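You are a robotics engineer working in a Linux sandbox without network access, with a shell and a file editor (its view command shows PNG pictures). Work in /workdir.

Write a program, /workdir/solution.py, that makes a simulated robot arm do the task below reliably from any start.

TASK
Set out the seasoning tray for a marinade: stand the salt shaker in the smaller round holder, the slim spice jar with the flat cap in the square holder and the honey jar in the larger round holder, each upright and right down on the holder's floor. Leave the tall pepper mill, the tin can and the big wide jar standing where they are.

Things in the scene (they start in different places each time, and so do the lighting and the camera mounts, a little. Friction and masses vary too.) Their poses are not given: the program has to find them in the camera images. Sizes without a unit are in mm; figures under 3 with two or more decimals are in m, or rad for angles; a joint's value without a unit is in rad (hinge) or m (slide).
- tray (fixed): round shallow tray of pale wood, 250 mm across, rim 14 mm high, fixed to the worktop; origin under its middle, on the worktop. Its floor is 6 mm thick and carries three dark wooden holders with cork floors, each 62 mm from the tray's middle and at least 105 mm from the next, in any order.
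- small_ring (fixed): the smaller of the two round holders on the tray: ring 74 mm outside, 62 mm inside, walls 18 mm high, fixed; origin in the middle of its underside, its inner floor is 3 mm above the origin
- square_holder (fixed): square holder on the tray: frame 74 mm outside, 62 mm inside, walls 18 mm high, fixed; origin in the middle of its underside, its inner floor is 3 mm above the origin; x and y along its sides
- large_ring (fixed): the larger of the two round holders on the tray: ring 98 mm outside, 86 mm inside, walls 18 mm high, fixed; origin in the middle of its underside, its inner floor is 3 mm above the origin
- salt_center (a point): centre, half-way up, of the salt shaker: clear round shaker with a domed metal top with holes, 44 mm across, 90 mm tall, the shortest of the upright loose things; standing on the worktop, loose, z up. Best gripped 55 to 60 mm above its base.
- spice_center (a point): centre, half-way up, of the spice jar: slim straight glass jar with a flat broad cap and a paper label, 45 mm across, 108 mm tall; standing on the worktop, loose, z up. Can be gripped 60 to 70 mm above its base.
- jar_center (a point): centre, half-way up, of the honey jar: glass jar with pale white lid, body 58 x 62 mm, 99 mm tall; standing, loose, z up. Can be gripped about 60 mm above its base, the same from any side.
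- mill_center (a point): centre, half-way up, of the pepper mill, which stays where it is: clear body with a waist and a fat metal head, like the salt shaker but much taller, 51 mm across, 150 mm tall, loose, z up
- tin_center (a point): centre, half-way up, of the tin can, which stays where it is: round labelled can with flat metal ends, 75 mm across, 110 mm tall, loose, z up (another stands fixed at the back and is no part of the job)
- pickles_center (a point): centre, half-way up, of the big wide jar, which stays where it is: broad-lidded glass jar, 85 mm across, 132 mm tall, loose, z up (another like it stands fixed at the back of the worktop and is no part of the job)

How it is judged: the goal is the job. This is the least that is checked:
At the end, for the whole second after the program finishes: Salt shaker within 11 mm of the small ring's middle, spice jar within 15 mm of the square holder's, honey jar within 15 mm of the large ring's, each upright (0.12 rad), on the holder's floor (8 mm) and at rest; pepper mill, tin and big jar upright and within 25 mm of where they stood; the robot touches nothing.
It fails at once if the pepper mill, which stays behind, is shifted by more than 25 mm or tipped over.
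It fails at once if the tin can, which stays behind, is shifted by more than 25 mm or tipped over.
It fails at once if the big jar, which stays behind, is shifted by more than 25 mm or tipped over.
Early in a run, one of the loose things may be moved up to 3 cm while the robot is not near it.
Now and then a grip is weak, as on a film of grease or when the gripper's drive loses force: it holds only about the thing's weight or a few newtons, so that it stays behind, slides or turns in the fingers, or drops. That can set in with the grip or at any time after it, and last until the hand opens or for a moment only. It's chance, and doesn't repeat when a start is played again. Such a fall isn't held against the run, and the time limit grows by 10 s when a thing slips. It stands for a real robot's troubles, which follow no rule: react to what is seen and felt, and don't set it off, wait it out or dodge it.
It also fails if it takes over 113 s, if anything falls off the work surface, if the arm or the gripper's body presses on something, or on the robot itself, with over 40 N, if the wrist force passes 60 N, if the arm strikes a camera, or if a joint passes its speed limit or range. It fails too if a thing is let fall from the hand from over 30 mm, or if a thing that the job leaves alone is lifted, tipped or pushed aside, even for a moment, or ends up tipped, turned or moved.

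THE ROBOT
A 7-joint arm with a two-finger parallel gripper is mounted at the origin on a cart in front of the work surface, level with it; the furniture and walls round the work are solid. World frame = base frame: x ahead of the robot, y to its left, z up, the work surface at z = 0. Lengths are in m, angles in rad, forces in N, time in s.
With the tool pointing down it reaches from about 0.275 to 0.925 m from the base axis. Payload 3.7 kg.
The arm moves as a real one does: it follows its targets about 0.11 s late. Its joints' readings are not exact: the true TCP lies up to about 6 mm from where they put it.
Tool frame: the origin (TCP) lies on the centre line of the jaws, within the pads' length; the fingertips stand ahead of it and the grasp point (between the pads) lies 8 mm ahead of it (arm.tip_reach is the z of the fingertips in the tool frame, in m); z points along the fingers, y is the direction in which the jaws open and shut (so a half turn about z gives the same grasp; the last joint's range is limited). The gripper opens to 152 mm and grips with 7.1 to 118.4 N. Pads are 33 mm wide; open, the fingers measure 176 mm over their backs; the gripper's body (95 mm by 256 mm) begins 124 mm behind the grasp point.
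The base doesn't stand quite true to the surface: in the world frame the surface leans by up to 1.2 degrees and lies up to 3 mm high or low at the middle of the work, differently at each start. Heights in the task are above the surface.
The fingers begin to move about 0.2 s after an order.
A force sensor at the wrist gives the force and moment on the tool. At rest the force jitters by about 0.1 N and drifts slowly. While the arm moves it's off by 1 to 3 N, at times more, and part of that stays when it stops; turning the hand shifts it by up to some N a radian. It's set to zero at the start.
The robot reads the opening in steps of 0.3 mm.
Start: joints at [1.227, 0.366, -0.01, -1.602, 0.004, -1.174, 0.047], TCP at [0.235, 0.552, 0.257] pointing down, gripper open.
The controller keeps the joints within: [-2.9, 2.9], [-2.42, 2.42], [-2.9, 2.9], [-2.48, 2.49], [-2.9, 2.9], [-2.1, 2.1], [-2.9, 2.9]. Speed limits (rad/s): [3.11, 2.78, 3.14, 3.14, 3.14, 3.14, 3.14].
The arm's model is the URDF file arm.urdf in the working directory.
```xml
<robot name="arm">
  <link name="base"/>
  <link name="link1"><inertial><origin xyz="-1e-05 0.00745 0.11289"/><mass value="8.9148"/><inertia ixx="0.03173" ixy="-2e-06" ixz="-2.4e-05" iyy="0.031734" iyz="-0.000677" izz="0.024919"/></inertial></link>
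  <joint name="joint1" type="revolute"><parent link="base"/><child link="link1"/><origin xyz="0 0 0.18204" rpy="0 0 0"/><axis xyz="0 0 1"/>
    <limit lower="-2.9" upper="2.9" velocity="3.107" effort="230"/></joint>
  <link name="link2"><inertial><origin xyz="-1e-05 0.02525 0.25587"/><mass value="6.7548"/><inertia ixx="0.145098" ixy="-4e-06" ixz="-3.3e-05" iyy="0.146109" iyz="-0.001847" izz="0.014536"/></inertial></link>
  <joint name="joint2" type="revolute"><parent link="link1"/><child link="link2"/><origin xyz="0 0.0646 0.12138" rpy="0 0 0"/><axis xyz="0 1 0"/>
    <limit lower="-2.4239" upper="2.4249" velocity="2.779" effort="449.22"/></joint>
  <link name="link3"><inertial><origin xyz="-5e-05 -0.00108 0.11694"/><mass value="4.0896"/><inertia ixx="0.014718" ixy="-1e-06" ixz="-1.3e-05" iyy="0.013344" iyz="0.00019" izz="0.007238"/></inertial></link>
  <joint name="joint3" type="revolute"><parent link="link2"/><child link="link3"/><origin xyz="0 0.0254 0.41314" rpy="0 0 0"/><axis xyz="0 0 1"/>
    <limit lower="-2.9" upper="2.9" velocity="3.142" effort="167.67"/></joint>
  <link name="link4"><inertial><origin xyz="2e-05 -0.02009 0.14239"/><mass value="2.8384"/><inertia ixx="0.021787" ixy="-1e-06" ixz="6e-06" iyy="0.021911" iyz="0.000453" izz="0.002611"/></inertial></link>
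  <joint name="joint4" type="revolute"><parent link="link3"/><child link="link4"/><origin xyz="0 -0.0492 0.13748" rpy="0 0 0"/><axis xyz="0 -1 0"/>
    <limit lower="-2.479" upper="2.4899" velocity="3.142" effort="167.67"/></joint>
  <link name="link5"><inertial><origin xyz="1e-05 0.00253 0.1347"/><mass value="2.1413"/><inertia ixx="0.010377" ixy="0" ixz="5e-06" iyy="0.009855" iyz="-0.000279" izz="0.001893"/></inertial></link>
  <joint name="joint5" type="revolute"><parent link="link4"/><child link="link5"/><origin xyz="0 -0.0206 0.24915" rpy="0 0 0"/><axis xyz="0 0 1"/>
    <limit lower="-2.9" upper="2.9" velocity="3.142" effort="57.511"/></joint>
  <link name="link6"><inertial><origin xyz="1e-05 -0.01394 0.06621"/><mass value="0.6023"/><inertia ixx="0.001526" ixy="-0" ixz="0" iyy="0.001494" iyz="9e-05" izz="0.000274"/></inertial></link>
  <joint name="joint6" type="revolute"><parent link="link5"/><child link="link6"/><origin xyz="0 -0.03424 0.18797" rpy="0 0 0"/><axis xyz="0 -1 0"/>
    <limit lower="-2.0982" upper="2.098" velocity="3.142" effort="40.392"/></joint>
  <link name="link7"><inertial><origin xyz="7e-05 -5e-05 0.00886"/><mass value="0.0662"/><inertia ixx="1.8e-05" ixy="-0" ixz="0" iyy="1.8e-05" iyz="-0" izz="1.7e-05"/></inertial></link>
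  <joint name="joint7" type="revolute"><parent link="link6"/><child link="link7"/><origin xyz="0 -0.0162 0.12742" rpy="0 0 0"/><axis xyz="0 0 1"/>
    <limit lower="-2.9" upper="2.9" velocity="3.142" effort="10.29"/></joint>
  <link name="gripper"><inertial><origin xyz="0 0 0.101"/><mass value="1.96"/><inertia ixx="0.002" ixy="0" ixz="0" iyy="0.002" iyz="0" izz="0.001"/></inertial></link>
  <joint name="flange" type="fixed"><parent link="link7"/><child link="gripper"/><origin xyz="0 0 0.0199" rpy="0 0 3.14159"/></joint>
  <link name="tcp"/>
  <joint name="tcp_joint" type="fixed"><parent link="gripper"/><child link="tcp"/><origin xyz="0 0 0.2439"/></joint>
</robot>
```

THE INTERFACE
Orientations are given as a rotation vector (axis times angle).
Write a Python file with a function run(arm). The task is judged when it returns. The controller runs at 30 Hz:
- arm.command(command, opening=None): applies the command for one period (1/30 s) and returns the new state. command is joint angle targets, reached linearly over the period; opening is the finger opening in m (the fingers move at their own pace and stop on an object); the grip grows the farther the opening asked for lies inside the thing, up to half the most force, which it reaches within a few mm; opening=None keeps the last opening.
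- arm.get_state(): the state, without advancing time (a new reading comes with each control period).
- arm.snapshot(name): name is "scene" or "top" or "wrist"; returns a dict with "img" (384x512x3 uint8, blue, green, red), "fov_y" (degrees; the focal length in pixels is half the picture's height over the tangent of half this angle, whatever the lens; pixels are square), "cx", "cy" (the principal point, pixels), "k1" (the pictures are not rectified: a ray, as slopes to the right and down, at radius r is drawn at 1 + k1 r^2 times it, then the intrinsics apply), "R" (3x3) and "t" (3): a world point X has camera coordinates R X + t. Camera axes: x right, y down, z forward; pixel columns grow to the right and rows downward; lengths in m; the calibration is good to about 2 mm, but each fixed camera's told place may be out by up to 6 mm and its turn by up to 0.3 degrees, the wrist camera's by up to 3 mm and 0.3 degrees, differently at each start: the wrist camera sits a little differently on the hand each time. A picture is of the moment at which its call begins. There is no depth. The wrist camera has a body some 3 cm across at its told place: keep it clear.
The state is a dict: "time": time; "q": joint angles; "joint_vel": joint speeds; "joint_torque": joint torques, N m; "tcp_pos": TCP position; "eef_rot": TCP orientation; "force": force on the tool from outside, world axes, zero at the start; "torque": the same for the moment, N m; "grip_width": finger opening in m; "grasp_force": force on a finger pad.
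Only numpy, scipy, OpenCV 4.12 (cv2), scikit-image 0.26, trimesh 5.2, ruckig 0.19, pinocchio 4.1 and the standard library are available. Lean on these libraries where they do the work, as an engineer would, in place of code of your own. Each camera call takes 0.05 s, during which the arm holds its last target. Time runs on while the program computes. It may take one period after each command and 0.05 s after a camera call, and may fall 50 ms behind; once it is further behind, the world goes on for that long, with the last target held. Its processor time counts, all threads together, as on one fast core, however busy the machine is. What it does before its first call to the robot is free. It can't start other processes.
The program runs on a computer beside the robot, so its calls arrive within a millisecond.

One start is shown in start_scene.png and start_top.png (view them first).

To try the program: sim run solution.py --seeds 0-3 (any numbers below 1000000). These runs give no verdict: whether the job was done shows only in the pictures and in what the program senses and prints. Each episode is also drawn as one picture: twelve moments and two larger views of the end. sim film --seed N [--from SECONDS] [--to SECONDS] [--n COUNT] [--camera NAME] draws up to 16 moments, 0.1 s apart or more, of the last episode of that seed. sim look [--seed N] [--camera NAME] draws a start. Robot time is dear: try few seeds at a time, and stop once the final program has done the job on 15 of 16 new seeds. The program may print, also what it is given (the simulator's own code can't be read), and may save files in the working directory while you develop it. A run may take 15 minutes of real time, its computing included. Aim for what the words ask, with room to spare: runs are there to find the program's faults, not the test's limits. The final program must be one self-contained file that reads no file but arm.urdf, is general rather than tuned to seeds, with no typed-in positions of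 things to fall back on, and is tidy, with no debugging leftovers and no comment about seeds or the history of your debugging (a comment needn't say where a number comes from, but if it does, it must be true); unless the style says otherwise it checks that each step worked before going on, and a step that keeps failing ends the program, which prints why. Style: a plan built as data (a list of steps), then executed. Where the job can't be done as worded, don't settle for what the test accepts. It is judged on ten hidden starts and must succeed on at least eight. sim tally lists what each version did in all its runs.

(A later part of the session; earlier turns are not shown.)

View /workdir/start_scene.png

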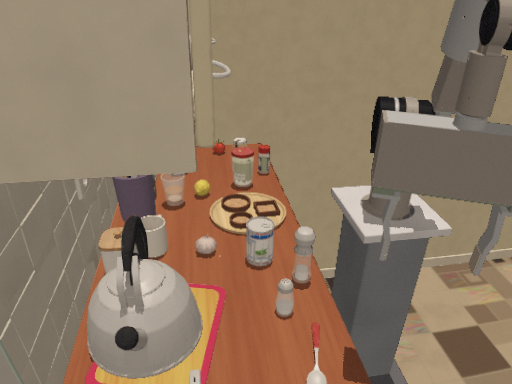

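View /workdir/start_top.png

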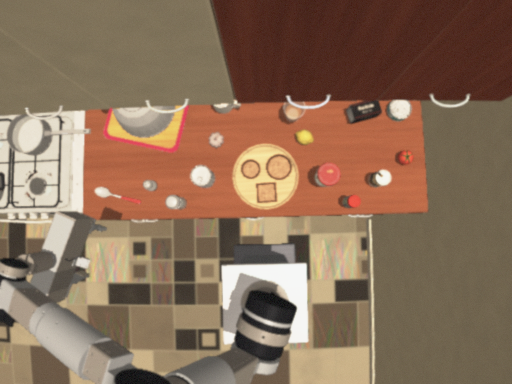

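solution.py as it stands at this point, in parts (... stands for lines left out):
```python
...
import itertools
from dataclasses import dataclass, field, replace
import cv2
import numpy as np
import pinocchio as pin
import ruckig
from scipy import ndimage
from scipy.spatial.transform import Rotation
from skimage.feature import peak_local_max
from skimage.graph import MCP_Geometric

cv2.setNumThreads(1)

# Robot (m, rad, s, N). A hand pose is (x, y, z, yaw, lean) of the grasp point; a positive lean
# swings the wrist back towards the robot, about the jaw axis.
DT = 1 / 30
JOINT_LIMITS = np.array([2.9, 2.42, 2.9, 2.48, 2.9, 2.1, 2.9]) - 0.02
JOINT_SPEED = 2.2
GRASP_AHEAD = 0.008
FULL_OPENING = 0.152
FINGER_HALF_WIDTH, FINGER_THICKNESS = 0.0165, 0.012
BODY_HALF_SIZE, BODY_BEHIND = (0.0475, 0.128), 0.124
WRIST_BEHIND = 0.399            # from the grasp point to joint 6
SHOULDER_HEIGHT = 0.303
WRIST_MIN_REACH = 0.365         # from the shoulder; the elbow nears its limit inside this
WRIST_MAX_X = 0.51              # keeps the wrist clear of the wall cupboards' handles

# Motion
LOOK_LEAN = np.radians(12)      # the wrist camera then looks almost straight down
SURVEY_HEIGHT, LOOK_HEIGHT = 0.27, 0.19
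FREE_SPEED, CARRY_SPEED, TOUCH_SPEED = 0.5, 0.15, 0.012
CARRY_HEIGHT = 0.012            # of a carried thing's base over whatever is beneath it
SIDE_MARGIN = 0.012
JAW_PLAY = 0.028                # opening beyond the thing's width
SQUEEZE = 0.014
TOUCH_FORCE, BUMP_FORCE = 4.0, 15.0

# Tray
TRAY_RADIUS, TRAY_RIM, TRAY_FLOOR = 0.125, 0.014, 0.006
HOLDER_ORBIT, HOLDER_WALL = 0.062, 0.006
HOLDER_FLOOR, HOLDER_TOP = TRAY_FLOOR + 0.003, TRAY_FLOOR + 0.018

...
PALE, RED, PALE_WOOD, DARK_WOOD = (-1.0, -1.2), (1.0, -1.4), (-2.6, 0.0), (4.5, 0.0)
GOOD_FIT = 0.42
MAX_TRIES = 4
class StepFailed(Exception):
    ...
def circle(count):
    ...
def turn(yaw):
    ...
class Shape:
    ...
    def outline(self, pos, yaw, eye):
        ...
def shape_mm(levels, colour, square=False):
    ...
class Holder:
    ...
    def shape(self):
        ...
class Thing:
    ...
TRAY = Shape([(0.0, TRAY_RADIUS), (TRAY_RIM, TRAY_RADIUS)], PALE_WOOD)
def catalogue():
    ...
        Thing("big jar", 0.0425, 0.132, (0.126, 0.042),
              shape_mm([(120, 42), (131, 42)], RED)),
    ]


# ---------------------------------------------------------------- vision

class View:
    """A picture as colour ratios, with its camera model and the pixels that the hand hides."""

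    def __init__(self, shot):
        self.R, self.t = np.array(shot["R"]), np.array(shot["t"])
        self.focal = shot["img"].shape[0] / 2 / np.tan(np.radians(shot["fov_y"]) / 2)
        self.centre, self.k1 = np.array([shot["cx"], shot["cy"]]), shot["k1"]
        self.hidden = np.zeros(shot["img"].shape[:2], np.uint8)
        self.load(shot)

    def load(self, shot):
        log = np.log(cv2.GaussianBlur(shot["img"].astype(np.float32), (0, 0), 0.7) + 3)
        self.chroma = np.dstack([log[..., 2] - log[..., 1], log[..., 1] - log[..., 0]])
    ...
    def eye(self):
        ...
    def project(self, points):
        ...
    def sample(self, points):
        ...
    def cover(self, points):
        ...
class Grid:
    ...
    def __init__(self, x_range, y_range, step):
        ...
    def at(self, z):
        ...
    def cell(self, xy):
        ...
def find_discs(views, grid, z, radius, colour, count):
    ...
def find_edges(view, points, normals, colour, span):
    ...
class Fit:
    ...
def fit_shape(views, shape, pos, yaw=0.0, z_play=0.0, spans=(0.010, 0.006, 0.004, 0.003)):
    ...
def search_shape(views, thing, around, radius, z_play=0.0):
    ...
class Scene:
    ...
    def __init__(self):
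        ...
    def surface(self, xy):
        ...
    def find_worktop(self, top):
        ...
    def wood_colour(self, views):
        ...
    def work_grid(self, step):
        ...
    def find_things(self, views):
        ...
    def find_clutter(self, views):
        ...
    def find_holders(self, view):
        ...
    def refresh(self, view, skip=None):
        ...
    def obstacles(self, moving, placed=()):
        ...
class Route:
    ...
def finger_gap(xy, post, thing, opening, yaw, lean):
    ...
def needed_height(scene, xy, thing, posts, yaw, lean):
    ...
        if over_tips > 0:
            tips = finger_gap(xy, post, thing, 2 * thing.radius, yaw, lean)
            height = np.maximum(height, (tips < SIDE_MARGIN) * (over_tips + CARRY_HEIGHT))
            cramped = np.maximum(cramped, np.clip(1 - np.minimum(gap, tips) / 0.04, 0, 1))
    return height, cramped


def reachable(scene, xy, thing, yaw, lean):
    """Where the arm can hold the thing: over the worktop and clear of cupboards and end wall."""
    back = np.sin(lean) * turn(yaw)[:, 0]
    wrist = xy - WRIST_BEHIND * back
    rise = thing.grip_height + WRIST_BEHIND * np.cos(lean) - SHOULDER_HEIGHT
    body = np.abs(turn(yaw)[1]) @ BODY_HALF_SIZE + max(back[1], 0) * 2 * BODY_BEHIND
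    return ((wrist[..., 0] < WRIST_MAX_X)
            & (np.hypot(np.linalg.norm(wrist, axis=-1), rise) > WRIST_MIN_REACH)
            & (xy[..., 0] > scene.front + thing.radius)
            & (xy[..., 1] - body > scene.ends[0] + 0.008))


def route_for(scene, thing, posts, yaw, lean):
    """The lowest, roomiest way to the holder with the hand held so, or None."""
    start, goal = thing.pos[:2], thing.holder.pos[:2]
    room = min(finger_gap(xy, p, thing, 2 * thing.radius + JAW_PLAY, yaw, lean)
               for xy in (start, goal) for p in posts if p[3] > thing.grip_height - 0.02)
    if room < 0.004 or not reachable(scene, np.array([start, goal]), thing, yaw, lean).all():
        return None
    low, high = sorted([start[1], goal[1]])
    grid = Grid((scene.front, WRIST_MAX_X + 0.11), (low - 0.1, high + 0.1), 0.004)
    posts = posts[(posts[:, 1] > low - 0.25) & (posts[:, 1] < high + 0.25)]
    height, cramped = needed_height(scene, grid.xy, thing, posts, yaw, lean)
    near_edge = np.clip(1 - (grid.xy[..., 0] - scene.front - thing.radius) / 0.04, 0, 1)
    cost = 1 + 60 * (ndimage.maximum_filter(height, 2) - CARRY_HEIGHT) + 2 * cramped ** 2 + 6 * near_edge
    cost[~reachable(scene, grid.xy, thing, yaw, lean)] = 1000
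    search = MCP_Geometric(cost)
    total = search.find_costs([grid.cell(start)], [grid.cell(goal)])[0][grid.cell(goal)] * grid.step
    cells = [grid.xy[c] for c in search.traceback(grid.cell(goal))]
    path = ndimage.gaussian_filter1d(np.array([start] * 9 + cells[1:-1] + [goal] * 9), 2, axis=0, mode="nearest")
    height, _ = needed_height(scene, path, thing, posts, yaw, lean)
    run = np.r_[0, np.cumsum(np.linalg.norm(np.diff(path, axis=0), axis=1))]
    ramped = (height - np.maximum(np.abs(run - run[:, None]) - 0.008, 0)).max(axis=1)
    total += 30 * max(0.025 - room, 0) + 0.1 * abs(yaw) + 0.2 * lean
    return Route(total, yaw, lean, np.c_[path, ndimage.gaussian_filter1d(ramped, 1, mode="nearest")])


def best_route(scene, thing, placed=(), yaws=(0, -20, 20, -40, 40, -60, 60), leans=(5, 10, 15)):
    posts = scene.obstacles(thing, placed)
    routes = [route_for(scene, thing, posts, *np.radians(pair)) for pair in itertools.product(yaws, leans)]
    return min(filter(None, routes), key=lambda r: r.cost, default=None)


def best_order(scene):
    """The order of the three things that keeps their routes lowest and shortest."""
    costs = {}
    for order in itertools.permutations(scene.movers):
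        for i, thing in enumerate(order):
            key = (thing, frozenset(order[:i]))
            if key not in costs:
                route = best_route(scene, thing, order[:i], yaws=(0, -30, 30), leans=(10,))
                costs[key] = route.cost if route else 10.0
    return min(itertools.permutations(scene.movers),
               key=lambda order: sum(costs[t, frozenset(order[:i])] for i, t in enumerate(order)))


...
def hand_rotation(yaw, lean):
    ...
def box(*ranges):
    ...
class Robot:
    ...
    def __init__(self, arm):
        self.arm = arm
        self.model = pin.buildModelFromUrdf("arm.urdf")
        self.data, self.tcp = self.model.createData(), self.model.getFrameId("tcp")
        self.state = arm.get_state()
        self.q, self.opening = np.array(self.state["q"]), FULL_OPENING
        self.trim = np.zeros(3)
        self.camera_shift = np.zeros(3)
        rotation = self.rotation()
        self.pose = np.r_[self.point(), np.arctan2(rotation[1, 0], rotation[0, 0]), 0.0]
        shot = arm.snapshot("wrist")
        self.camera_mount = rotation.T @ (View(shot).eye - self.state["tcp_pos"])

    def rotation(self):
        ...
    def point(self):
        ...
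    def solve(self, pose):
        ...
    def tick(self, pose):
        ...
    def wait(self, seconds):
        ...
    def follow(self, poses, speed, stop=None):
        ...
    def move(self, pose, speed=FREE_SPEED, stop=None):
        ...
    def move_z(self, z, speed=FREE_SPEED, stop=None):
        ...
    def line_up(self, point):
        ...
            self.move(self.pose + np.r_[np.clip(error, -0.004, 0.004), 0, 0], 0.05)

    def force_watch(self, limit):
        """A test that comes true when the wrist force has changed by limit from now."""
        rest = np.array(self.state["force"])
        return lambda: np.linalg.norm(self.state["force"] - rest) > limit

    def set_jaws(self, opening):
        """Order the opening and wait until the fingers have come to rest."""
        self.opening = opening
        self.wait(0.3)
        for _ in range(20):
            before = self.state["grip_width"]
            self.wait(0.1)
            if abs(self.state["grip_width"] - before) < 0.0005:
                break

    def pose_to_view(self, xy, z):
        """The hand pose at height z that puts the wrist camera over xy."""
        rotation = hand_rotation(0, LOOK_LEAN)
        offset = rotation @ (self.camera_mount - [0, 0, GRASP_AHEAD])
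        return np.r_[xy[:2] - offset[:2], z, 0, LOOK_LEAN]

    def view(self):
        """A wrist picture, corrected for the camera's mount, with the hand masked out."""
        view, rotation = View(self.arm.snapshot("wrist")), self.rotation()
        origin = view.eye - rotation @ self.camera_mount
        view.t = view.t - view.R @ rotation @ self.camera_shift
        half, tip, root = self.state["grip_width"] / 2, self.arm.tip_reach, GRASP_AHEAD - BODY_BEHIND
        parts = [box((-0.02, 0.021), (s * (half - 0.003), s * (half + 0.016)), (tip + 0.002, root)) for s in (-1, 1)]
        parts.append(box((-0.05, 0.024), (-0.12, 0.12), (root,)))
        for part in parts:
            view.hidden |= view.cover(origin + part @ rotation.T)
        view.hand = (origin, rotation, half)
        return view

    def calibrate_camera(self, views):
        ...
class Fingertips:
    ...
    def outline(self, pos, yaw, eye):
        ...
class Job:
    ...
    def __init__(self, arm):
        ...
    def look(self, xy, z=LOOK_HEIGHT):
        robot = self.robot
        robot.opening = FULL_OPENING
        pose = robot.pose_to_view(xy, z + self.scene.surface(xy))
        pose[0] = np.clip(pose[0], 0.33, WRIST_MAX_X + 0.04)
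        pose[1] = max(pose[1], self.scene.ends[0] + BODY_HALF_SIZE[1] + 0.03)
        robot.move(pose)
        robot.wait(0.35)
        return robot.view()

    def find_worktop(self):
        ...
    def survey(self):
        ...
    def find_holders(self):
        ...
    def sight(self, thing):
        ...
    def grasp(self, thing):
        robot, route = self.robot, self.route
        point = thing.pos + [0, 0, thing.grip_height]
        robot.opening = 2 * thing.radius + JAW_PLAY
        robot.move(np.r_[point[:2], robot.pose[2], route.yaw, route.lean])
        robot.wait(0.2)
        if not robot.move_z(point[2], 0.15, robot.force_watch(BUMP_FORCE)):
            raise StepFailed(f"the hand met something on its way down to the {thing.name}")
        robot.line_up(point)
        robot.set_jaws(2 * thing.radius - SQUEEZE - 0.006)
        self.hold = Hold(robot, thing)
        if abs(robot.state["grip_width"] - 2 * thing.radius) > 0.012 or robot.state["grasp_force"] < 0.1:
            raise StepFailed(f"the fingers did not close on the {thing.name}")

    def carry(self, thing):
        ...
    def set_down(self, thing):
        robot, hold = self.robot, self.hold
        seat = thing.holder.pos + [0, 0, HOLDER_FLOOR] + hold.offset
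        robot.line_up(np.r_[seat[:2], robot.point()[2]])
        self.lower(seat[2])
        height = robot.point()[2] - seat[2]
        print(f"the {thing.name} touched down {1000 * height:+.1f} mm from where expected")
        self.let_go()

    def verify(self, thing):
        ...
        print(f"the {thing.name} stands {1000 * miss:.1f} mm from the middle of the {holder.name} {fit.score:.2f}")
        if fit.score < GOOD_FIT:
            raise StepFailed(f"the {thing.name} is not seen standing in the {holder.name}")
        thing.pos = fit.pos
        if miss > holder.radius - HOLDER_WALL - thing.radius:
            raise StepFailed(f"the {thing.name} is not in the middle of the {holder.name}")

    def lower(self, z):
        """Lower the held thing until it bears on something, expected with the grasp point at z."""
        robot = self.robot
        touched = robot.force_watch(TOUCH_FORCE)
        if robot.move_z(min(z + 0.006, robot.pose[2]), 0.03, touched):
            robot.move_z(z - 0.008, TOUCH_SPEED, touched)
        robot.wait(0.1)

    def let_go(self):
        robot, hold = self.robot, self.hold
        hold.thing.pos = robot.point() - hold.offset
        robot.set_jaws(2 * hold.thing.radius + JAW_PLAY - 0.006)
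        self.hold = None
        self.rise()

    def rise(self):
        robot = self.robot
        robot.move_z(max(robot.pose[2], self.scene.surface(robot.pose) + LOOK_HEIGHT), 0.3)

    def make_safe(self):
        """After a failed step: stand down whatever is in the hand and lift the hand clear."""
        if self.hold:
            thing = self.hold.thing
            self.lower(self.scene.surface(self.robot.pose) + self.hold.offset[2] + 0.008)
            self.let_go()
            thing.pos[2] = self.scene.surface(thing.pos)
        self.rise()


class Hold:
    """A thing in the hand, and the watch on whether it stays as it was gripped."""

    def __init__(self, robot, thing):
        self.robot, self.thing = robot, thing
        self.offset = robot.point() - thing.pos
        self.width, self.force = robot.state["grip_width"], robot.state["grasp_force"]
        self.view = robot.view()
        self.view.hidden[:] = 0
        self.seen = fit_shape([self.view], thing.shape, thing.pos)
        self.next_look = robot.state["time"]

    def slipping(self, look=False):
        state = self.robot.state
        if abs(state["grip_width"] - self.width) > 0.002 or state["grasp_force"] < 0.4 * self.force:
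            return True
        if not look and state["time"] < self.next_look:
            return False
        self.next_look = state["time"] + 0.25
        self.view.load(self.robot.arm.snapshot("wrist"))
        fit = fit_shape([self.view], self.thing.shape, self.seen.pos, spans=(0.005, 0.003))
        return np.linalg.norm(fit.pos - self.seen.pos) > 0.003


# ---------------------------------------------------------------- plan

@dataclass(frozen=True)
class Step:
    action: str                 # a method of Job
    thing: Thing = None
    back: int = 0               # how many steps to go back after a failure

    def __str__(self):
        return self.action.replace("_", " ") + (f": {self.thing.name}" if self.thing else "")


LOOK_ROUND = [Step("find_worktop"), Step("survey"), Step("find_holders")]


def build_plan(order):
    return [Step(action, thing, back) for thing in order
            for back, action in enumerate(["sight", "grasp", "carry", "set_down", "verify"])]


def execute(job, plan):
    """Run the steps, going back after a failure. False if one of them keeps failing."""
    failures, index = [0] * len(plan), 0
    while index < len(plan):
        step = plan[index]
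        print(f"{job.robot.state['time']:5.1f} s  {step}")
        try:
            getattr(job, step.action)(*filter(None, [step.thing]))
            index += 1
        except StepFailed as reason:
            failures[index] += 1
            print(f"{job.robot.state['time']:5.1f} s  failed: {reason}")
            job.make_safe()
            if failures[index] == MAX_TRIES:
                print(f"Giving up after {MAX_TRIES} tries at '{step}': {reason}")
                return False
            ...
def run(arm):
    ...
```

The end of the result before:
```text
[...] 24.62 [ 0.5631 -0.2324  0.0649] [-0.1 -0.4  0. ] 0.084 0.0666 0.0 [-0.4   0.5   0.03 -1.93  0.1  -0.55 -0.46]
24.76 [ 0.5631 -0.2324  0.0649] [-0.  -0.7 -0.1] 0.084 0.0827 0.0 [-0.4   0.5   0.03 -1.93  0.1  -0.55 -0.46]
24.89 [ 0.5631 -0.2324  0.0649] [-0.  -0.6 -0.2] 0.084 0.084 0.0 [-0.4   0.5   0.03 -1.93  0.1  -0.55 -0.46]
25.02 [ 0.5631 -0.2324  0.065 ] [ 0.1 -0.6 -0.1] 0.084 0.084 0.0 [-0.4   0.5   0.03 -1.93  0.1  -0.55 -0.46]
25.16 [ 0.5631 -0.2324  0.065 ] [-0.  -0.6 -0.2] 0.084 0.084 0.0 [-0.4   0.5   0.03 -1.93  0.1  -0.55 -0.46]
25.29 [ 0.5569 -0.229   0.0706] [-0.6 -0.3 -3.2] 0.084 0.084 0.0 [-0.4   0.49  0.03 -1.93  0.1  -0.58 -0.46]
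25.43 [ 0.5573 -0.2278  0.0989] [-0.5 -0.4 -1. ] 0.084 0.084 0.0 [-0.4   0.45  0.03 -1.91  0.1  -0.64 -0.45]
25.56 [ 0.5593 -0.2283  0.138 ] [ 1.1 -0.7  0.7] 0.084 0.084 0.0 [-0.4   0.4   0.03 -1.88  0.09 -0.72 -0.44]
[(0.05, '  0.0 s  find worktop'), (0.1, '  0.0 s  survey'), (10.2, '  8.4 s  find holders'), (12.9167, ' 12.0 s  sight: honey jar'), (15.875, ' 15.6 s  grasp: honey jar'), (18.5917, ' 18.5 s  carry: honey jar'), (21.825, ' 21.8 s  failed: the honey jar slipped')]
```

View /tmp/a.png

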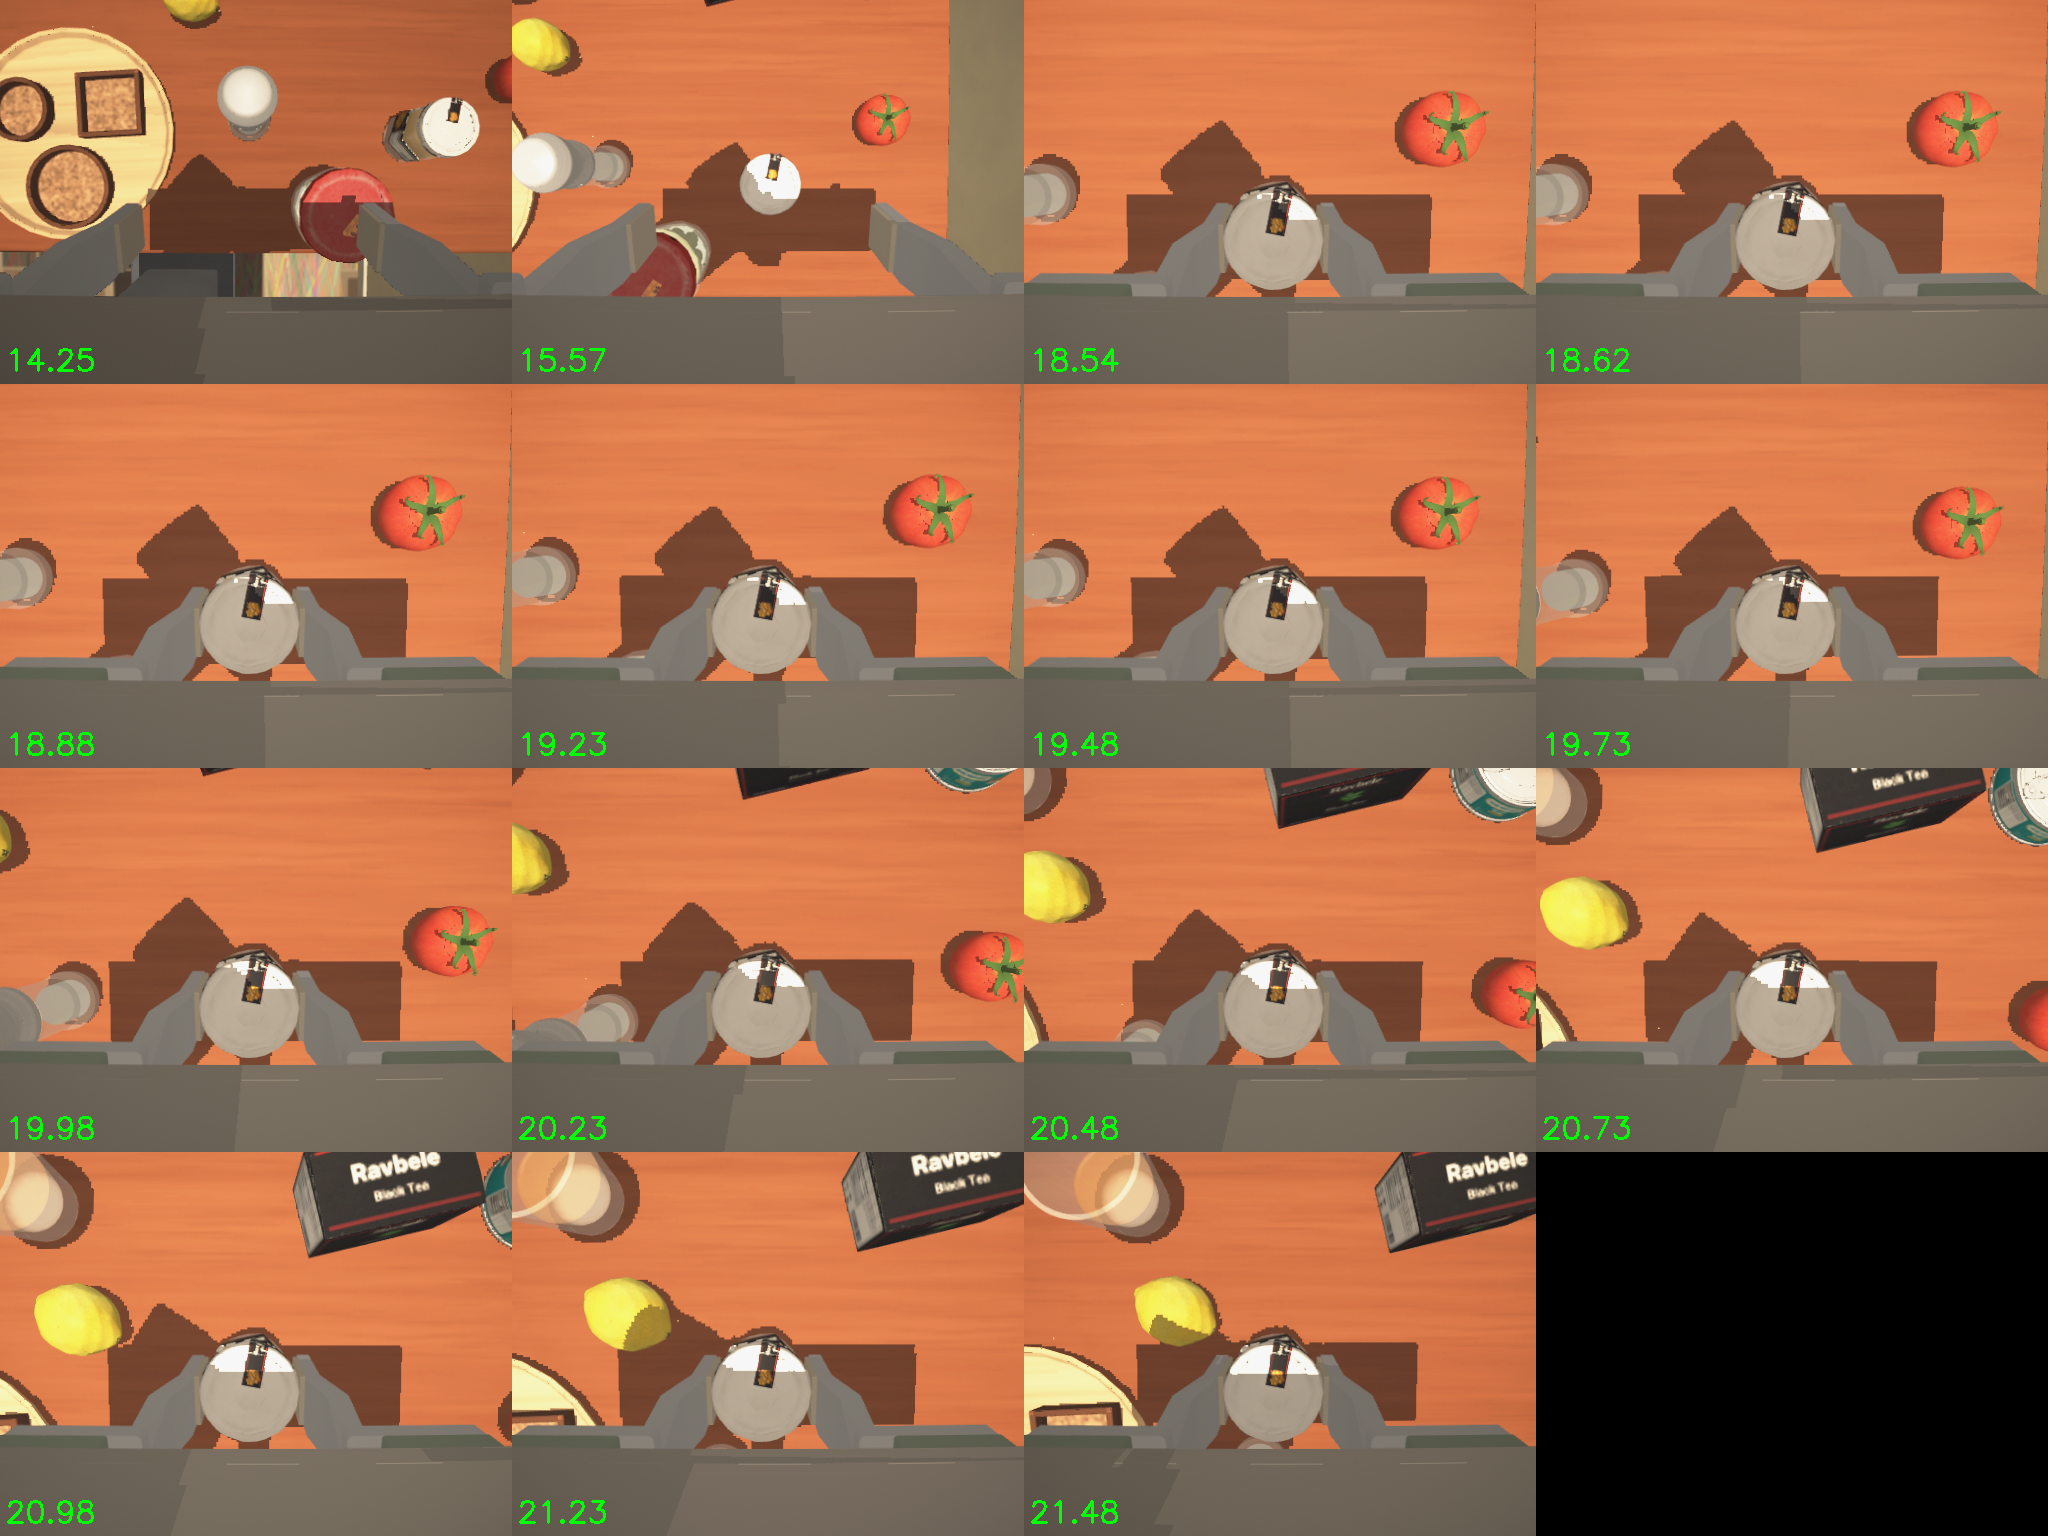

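```bash
cd /workdir; sim film --seed 2 --from 18.5 --to 20.5 --n 12 --camera wrist
```

View /workdir/pics/film_5_2.png

```text
picture: /workdir/pics/part_0_2.png
```

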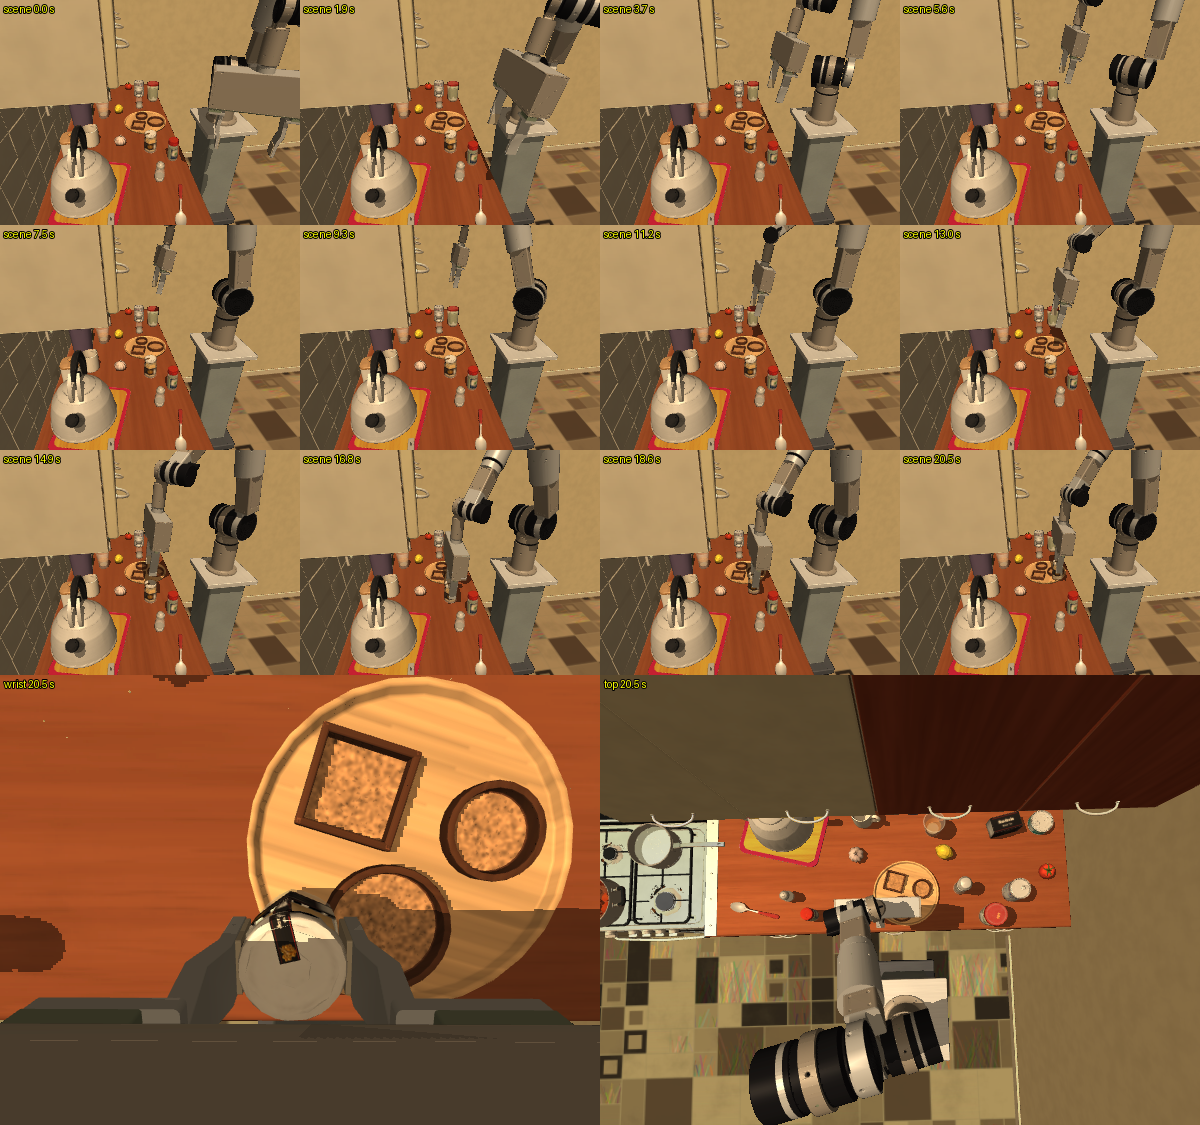

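```bash
cd /workdir; python3 - <<'E'
import re
s=open('solution.py').read()
def rep(a,b):
    global s
    assert s.count(a)==1,(s.count(a),a); s=s.replace(a,b)
def between(a,b,new):
    global s
    i=s.index(a); j=s.index(b,i); s=s[:i]+new+s[j:]
rep("""WRIST_MAX_X = 0.51              # keeps the wrist clear of the wall cupboards' handles
""","""WRIST_HOUSING = (0.123, 0.043)  # how far joint 6's motor sticks out to the left, and its radius

# The wall cupboards limit how far forward the wrist may be: their handles while the grasp point is
# above LOW_HAND, their doors while it is below.
HIGH_LIMIT, LOW_LIMIT, LOW_HAND = 0.555, 0.585, 0.10
""")
rep("0.5, 0.15, 0.012","0.5, 0.15, 0.010")
rep("TOUCH_FORCE, BUMP_FORCE = 4.0, 15.0","TOUCH_FORCE, BUMP_FORCE = 3.0, 15.0")
rep("""        self.load(shot)

    def load(self, shot):
        log = np.log(cv2.GaussianBlur(shot["img"].astype(np.float32), (0, 0), 0.7) + 3)
""","""        log = log_colours(shot)
""")
rep("""class View:
""","""def log_colours(shot):
    return np.log(cv2.GaussianBlur(shot["img"].astype(np.float32), (0, 0), 0.7) + 3)


class View:
""")
between("def reachable(","def route_for(",'''def wrist_front(xy, yaw, lean):
    """The x of the foremost point of the wrist with the grasp point over xy."""
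    wrist = xy - WRIST_BEHIND * np.sin(lean) * turn(yaw)[:, 0]
    bearing = np.arctan2(wrist[..., 1], wrist[..., 0])
    heading = bearing + 2.2 * np.sin(lean) * np.sin(bearing - yaw)
    length, radius = WRIST_HOUSING
    return wrist[..., 0] + np.maximum(-length * np.sin(heading), 0.025 * np.sin(heading)) + radius * np.cos(heading)


def lean_when_high(xy, yaw, lean):
    """The least lean, from this one up, with which the hand may be raised over xy."""
    while wrist_front(xy, yaw, lean) > HIGH_LIMIT and lean < 0.5:
        lean += 0.01
    return lean


def reachable(scene, xy, height, thing, yaw, lean):
    """Where the arm can hold the thing: over the worktop and clear of cupboards and end wall."""
    back = np.sin(lean) * turn(yaw)[:, 0]
    rise = thing.grip_height + WRIST_BEHIND * np.cos(lean) - SHOULDER_HEIGHT
    body = np.abs(turn(yaw)[1]) @ BODY_HALF_SIZE + max(back[1], 0) * 2 * BODY_BEHIND
    return ((wrist_front(xy, yaw, lean) < np.where(height + thing.grip_height > LOW_HAND, HIGH_LIMIT, LOW_LIMIT))
            & (np.hypot(np.linalg.norm(xy - WRIST_BEHIND * back, axis=-1), rise) > WRIST_MIN_REACH)
            & (xy[..., 0] > scene.front + thing.radius)
            & (xy[..., 1] - body > scene.ends[0] + 0.008))


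''')
rep("np.array([start, goal]), thing, yaw, lean)","np.array([start, goal]), 0.0, thing, yaw, lean)")
rep("(scene.front, WRIST_MAX_X + 0.11)","(scene.front, scene.tray[0] + TRAY_RADIUS)")
rep("cost[~reachable(scene, grid.xy, thing, yaw, lean)] = 1000","cost[~reachable(scene, grid.xy, height, thing, yaw, lean)] = 1000")
rep("""    total += 30 *""","""    if (wrist_front(path, yaw, lean)[ramped + thing.grip_height > LOW_HAND + 0.01] > HIGH_LIMIT + 0.005).any():
        return None
    total += 30 *""")
rep("yaws=(0, -20, 20, -40, 40, -60, 60), leans=(5, 10, 15)","yaws=(0, -20, 20, -40, 40), leans=(4, 8, 12, 16)")
rep("yaws=(0, -30, 30), leans=(10,))","yaws=(0, -30, 30), leans=(6, 12))")
rep("""        pose[0] = np.clip(pose[0], 0.33, WRIST_MAX_X + 0.04)
""","")
rep("""        robot.move(pose)
        robot.wait(0.35)""","""        while wrist_front(pose[:2], *pose[3:]) > HIGH_LIMIT:
            pose[0] -= 0.005
        robot.move(pose)
        robot.wait(0.35)""")
between("        robot.move(np.r_[point[:2], robot.pose[2], route.yaw","            raise StepFailed(f\"the hand met",'''        robot.move(np.r_[point[:2], robot.pose[2], route.yaw, lean_when_high(point[:2], route.yaw, route.lean)])
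        robot.wait(0.2)
        way = [np.r_[point[:2], LOW_HAND, robot.pose[3:]], np.r_[point, route.yaw, route.lean]]
        if not robot.follow(way, 0.15, robot.force_watch(BUMP_FORCE)):
''')
between("    def lower(self, z):","    def let_go","")
rep("self.lower(seat[2])","robot.feel_down(seat[2] - 0.008)")
rep("    def set_jaws(",'''    def feel_down(self, z):
        """Creep down until the hand or its load bears on something. False if z is reached first."""
        touched = self.force_watch(TOUCH_FORCE)
        down = np.array([0, 0, -TOUCH_SPEED, 0, 0])
        while not touched() and self.point()[2] > z:
            self.tick(self.pose + down * DT)
        found = touched()
        self.tick(self.pose - down * LAG)
        self.wait(0.1)
        return found

    def set_jaws(''')
rep("DT = 1 / 30\n","DT, LAG = 1 / 30, 0.11\n")
rep("        self.trim = np.zeros(3)\n","")
between("    def rise(self):","class Hold:",'''    def rise(self):
        robot = self.robot
        x, y, z, yaw, lean = robot.pose
        lean = lean_when_high(robot.pose[:2], yaw, lean)
        tops = (LOW_HAND, self.scene.surface(robot.pose) + LOOK_HEIGHT)
        robot.follow([[x, y, max(z, top), yaw, lean] for top in tops], 0.25)

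    def make_safe(self):
        """After a failed step: stand down whatever is in the hand and lift the hand clear."""
        if self.hold:
            robot, thing = self.robot, self.hold.thing
            robot.feel_down(self.scene.surface(robot.pose) + self.hold.offset[2] - 0.003)
            self.let_go()
            thing.pos[2] = self.scene.surface(thing.pos)
        self.rise()


''')
between("class Hold:","# ---------------------------------------------------------------- plan",'''class Hold:
    """A thing in the hand, and the watch on whether it stays as it was gripped.

    The edges on the thing's head are remembered as it is gripped. Later pictures are compared with
    them as they would look had the thing slid down, or tipped forward or back, by various amounts.
    """
    SHIFTS = np.array(list(itertools.product(np.arange(-12, 13), np.arange(0, 36, 2)))) / 1000

    def __init__(self, robot, thing):
        self.robot, self.thing = robot, thing
        self.offset = robot.point() - thing.pos
        self.width, self.force = robot.state["grip_width"], robot.state["grasp_force"]
        self.tip = self.slide = 0.0
        shot = robot.arm.snapshot("wrist")
        view, (height, radius) = robot.view(shot), thing.head
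        local = Grid((-radius - 0.004, radius + 0.004), (-0.75 * radius, 0.75 * radius), 0.0008).xy.reshape(-1, 2)
        local = local[np.linalg.norm(local, axis=1) < radius + 0.004]
        ahead = turn(robot.pose[3])
        points = np.c_[robot.point()[:2] + local @ ahead.T, np.full(len(local), thing.pos[2] + height)]
        edges = self.edges(shot, view.project(points[None]))[0]
        strongest = np.argsort(-np.linalg.norm(edges, axis=1))[:350]
        self.template = edges[strongest] / (edges[strongest] ** 2).sum()
        moves = np.c_[self.SHIFTS[:, :1] * ahead[:, 0], -self.SHIFTS[:, 1]]
        self.pixels = view.project(points[strongest] + moves[:, None])
        self.next_look = robot.state["time"]

    @staticmethod
    def edges(shot, pixels):
        """Brightness and colour gradients at the pixels, with their strength levelled."""
        log, fields = log_colours(shot), []
        for image in (0.6 * log[..., 1], log[..., 2] - log[..., 1]):
            gradient = np.dstack([cv2.Sobel(image, -1, *order, scale=1 / 8) for order in ((1, 0), (0, 1))])
            fields.append(gradient / np.sqrt((gradient ** 2).sum(axis=2, keepdims=True) + 0.04 ** 2))
        return cv2.remap(np.dstack(fields), pixels, None, cv2.INTER_LINEAR)

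    def matches(self):
        return np.einsum("spc,pc->s", self.edges(self.robot.arm.snapshot("wrist"), self.pixels), self.template)

    def slipping(self, look=False):
        state = self.robot.state
        if abs(state["grip_width"] - self.width) > 0.002 or state["grasp_force"] < 0.4 * self.force:
            return True
        if not look and state["time"] < self.next_look:
            return False
        self.next_look = state["time"] + 0.25
        match = self.matches()
        unmoved = match[(np.abs(self.SHIFTS) < [0.0015, 0.003]).all(axis=1)].max()
        self.tip, self.slide = self.SHIFTS[match.argmax()]
        if match.max() > unmoved + 0.08 or unmoved < 0.3:
            print("slip", round(unmoved, 2), round(match.max(), 2), self.tip, self.slide)
        return match.max() > unmoved + 0.08 or unmoved < 0.2


''')
rep("""    def view(self):
""","""    def view(self, shot=None):
""")
rep("""View(self.arm.snapshot("wrist")), self.rotation()""","""View(shot or self.arm.snapshot("wrist")), self.rotation()""")
open('solution.py','w').write(s)
E
cat > dev/lib.py <<'E'
import sys,glob,os,pickle,time; sys.path.insert(0,'/workdir')
from solution import *
np.set_printoptions(precision=4,suppress=True,linewidth=200)
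class A:
    tip_reach=.019
    def get_state(s): return s.st
    def snapshot(s,n): return s.d
def load(f):
    D=pickle.load(open(f,'rb')); a=A(); _,a.st,a.d=D['shots'][0]; r=Robot(a); sc=Scene(); sc.find_worktop(View(D['shots'][1][2]))
    def view(i):
        _,r.state,a.d=D['shots'][i]; return r.view()
    V=[view(i) for i in range(2,8)]; r.calibrate_camera(V)
    return D,a,r,sc,V,view
E
cat > dev/t1.py <<'E'
from lib import *
D,a,r,sc,V,view=load('data/run_255784.pkl')
for F in sc.find_things(V): print(F)
print(sc.plane); sc.find_clutter(V); print(np.array(sc.clutter)); sc.find_holders(view(8))
th=sc.things[2]; th.pos=search_shape([view(10)],th,th.pos,.06).pos
view(11); r.pose=np.r_[r.point(),0,.17]; t=time.time(); h=Hold(r,th); print(time.time()-t)
for i in range(12,len(D['shots'])):
    view(i); t=time.time(); m=h.matches(); print(m[12*18].round(2),m.max().round(2),h.SHIFTS[m.argmax()],round(time.time()-t,3))
# wrist model against the true kinematics
r.q=np.array(D['log'][200][0]); r.pose=np.r_[D['log'][200][2]['tcp_pos'],0,.2]
class N:
    def command(s,q,o): return r.state
r.arm=N(); e=[]
rng=np.random.default_rng(0)
for k in range(60):
    p=np.array([rng.uniform(.46,.58),rng.uniform(-.45,.45),rng.uniform(.06,.2),rng.uniform(-.7,.7),rng.uniform(.07,.3)])
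    r.move(p); pin.forwardKinematics(r.model,r.data,r.q); T=r.data.oMi[6]; ax=T.rotation[:,1]; c=r.data.oMi[7].translation-.12742*T.rotation[:,2]
    true=c[0]+max(.123*ax[0],-.025*ax[0])+.043*np.sqrt(1-ax[0]**2); e.append((true-wrist_front(p[:2],*p[3:]),true,*p))
e=np.array(e); print(e[np.argsort(e[:,0])][[0,1,2,30,-5,-4,-3,-2,-1]])
E
PYTHONPATH=dev python3 dev/t1.py
```

```text
Traceback (most recent call last):
  File "/workdir/dev/t1.py", line 1, in <module>
    from lib import *
  File "/workdir/dev/lib.py", line 2, in <module>
    from solution import *
  File "/workdir/solution.py", line 11, in <module>
    import cv2
ModuleNotFoundError: No module named 'cv2'
```

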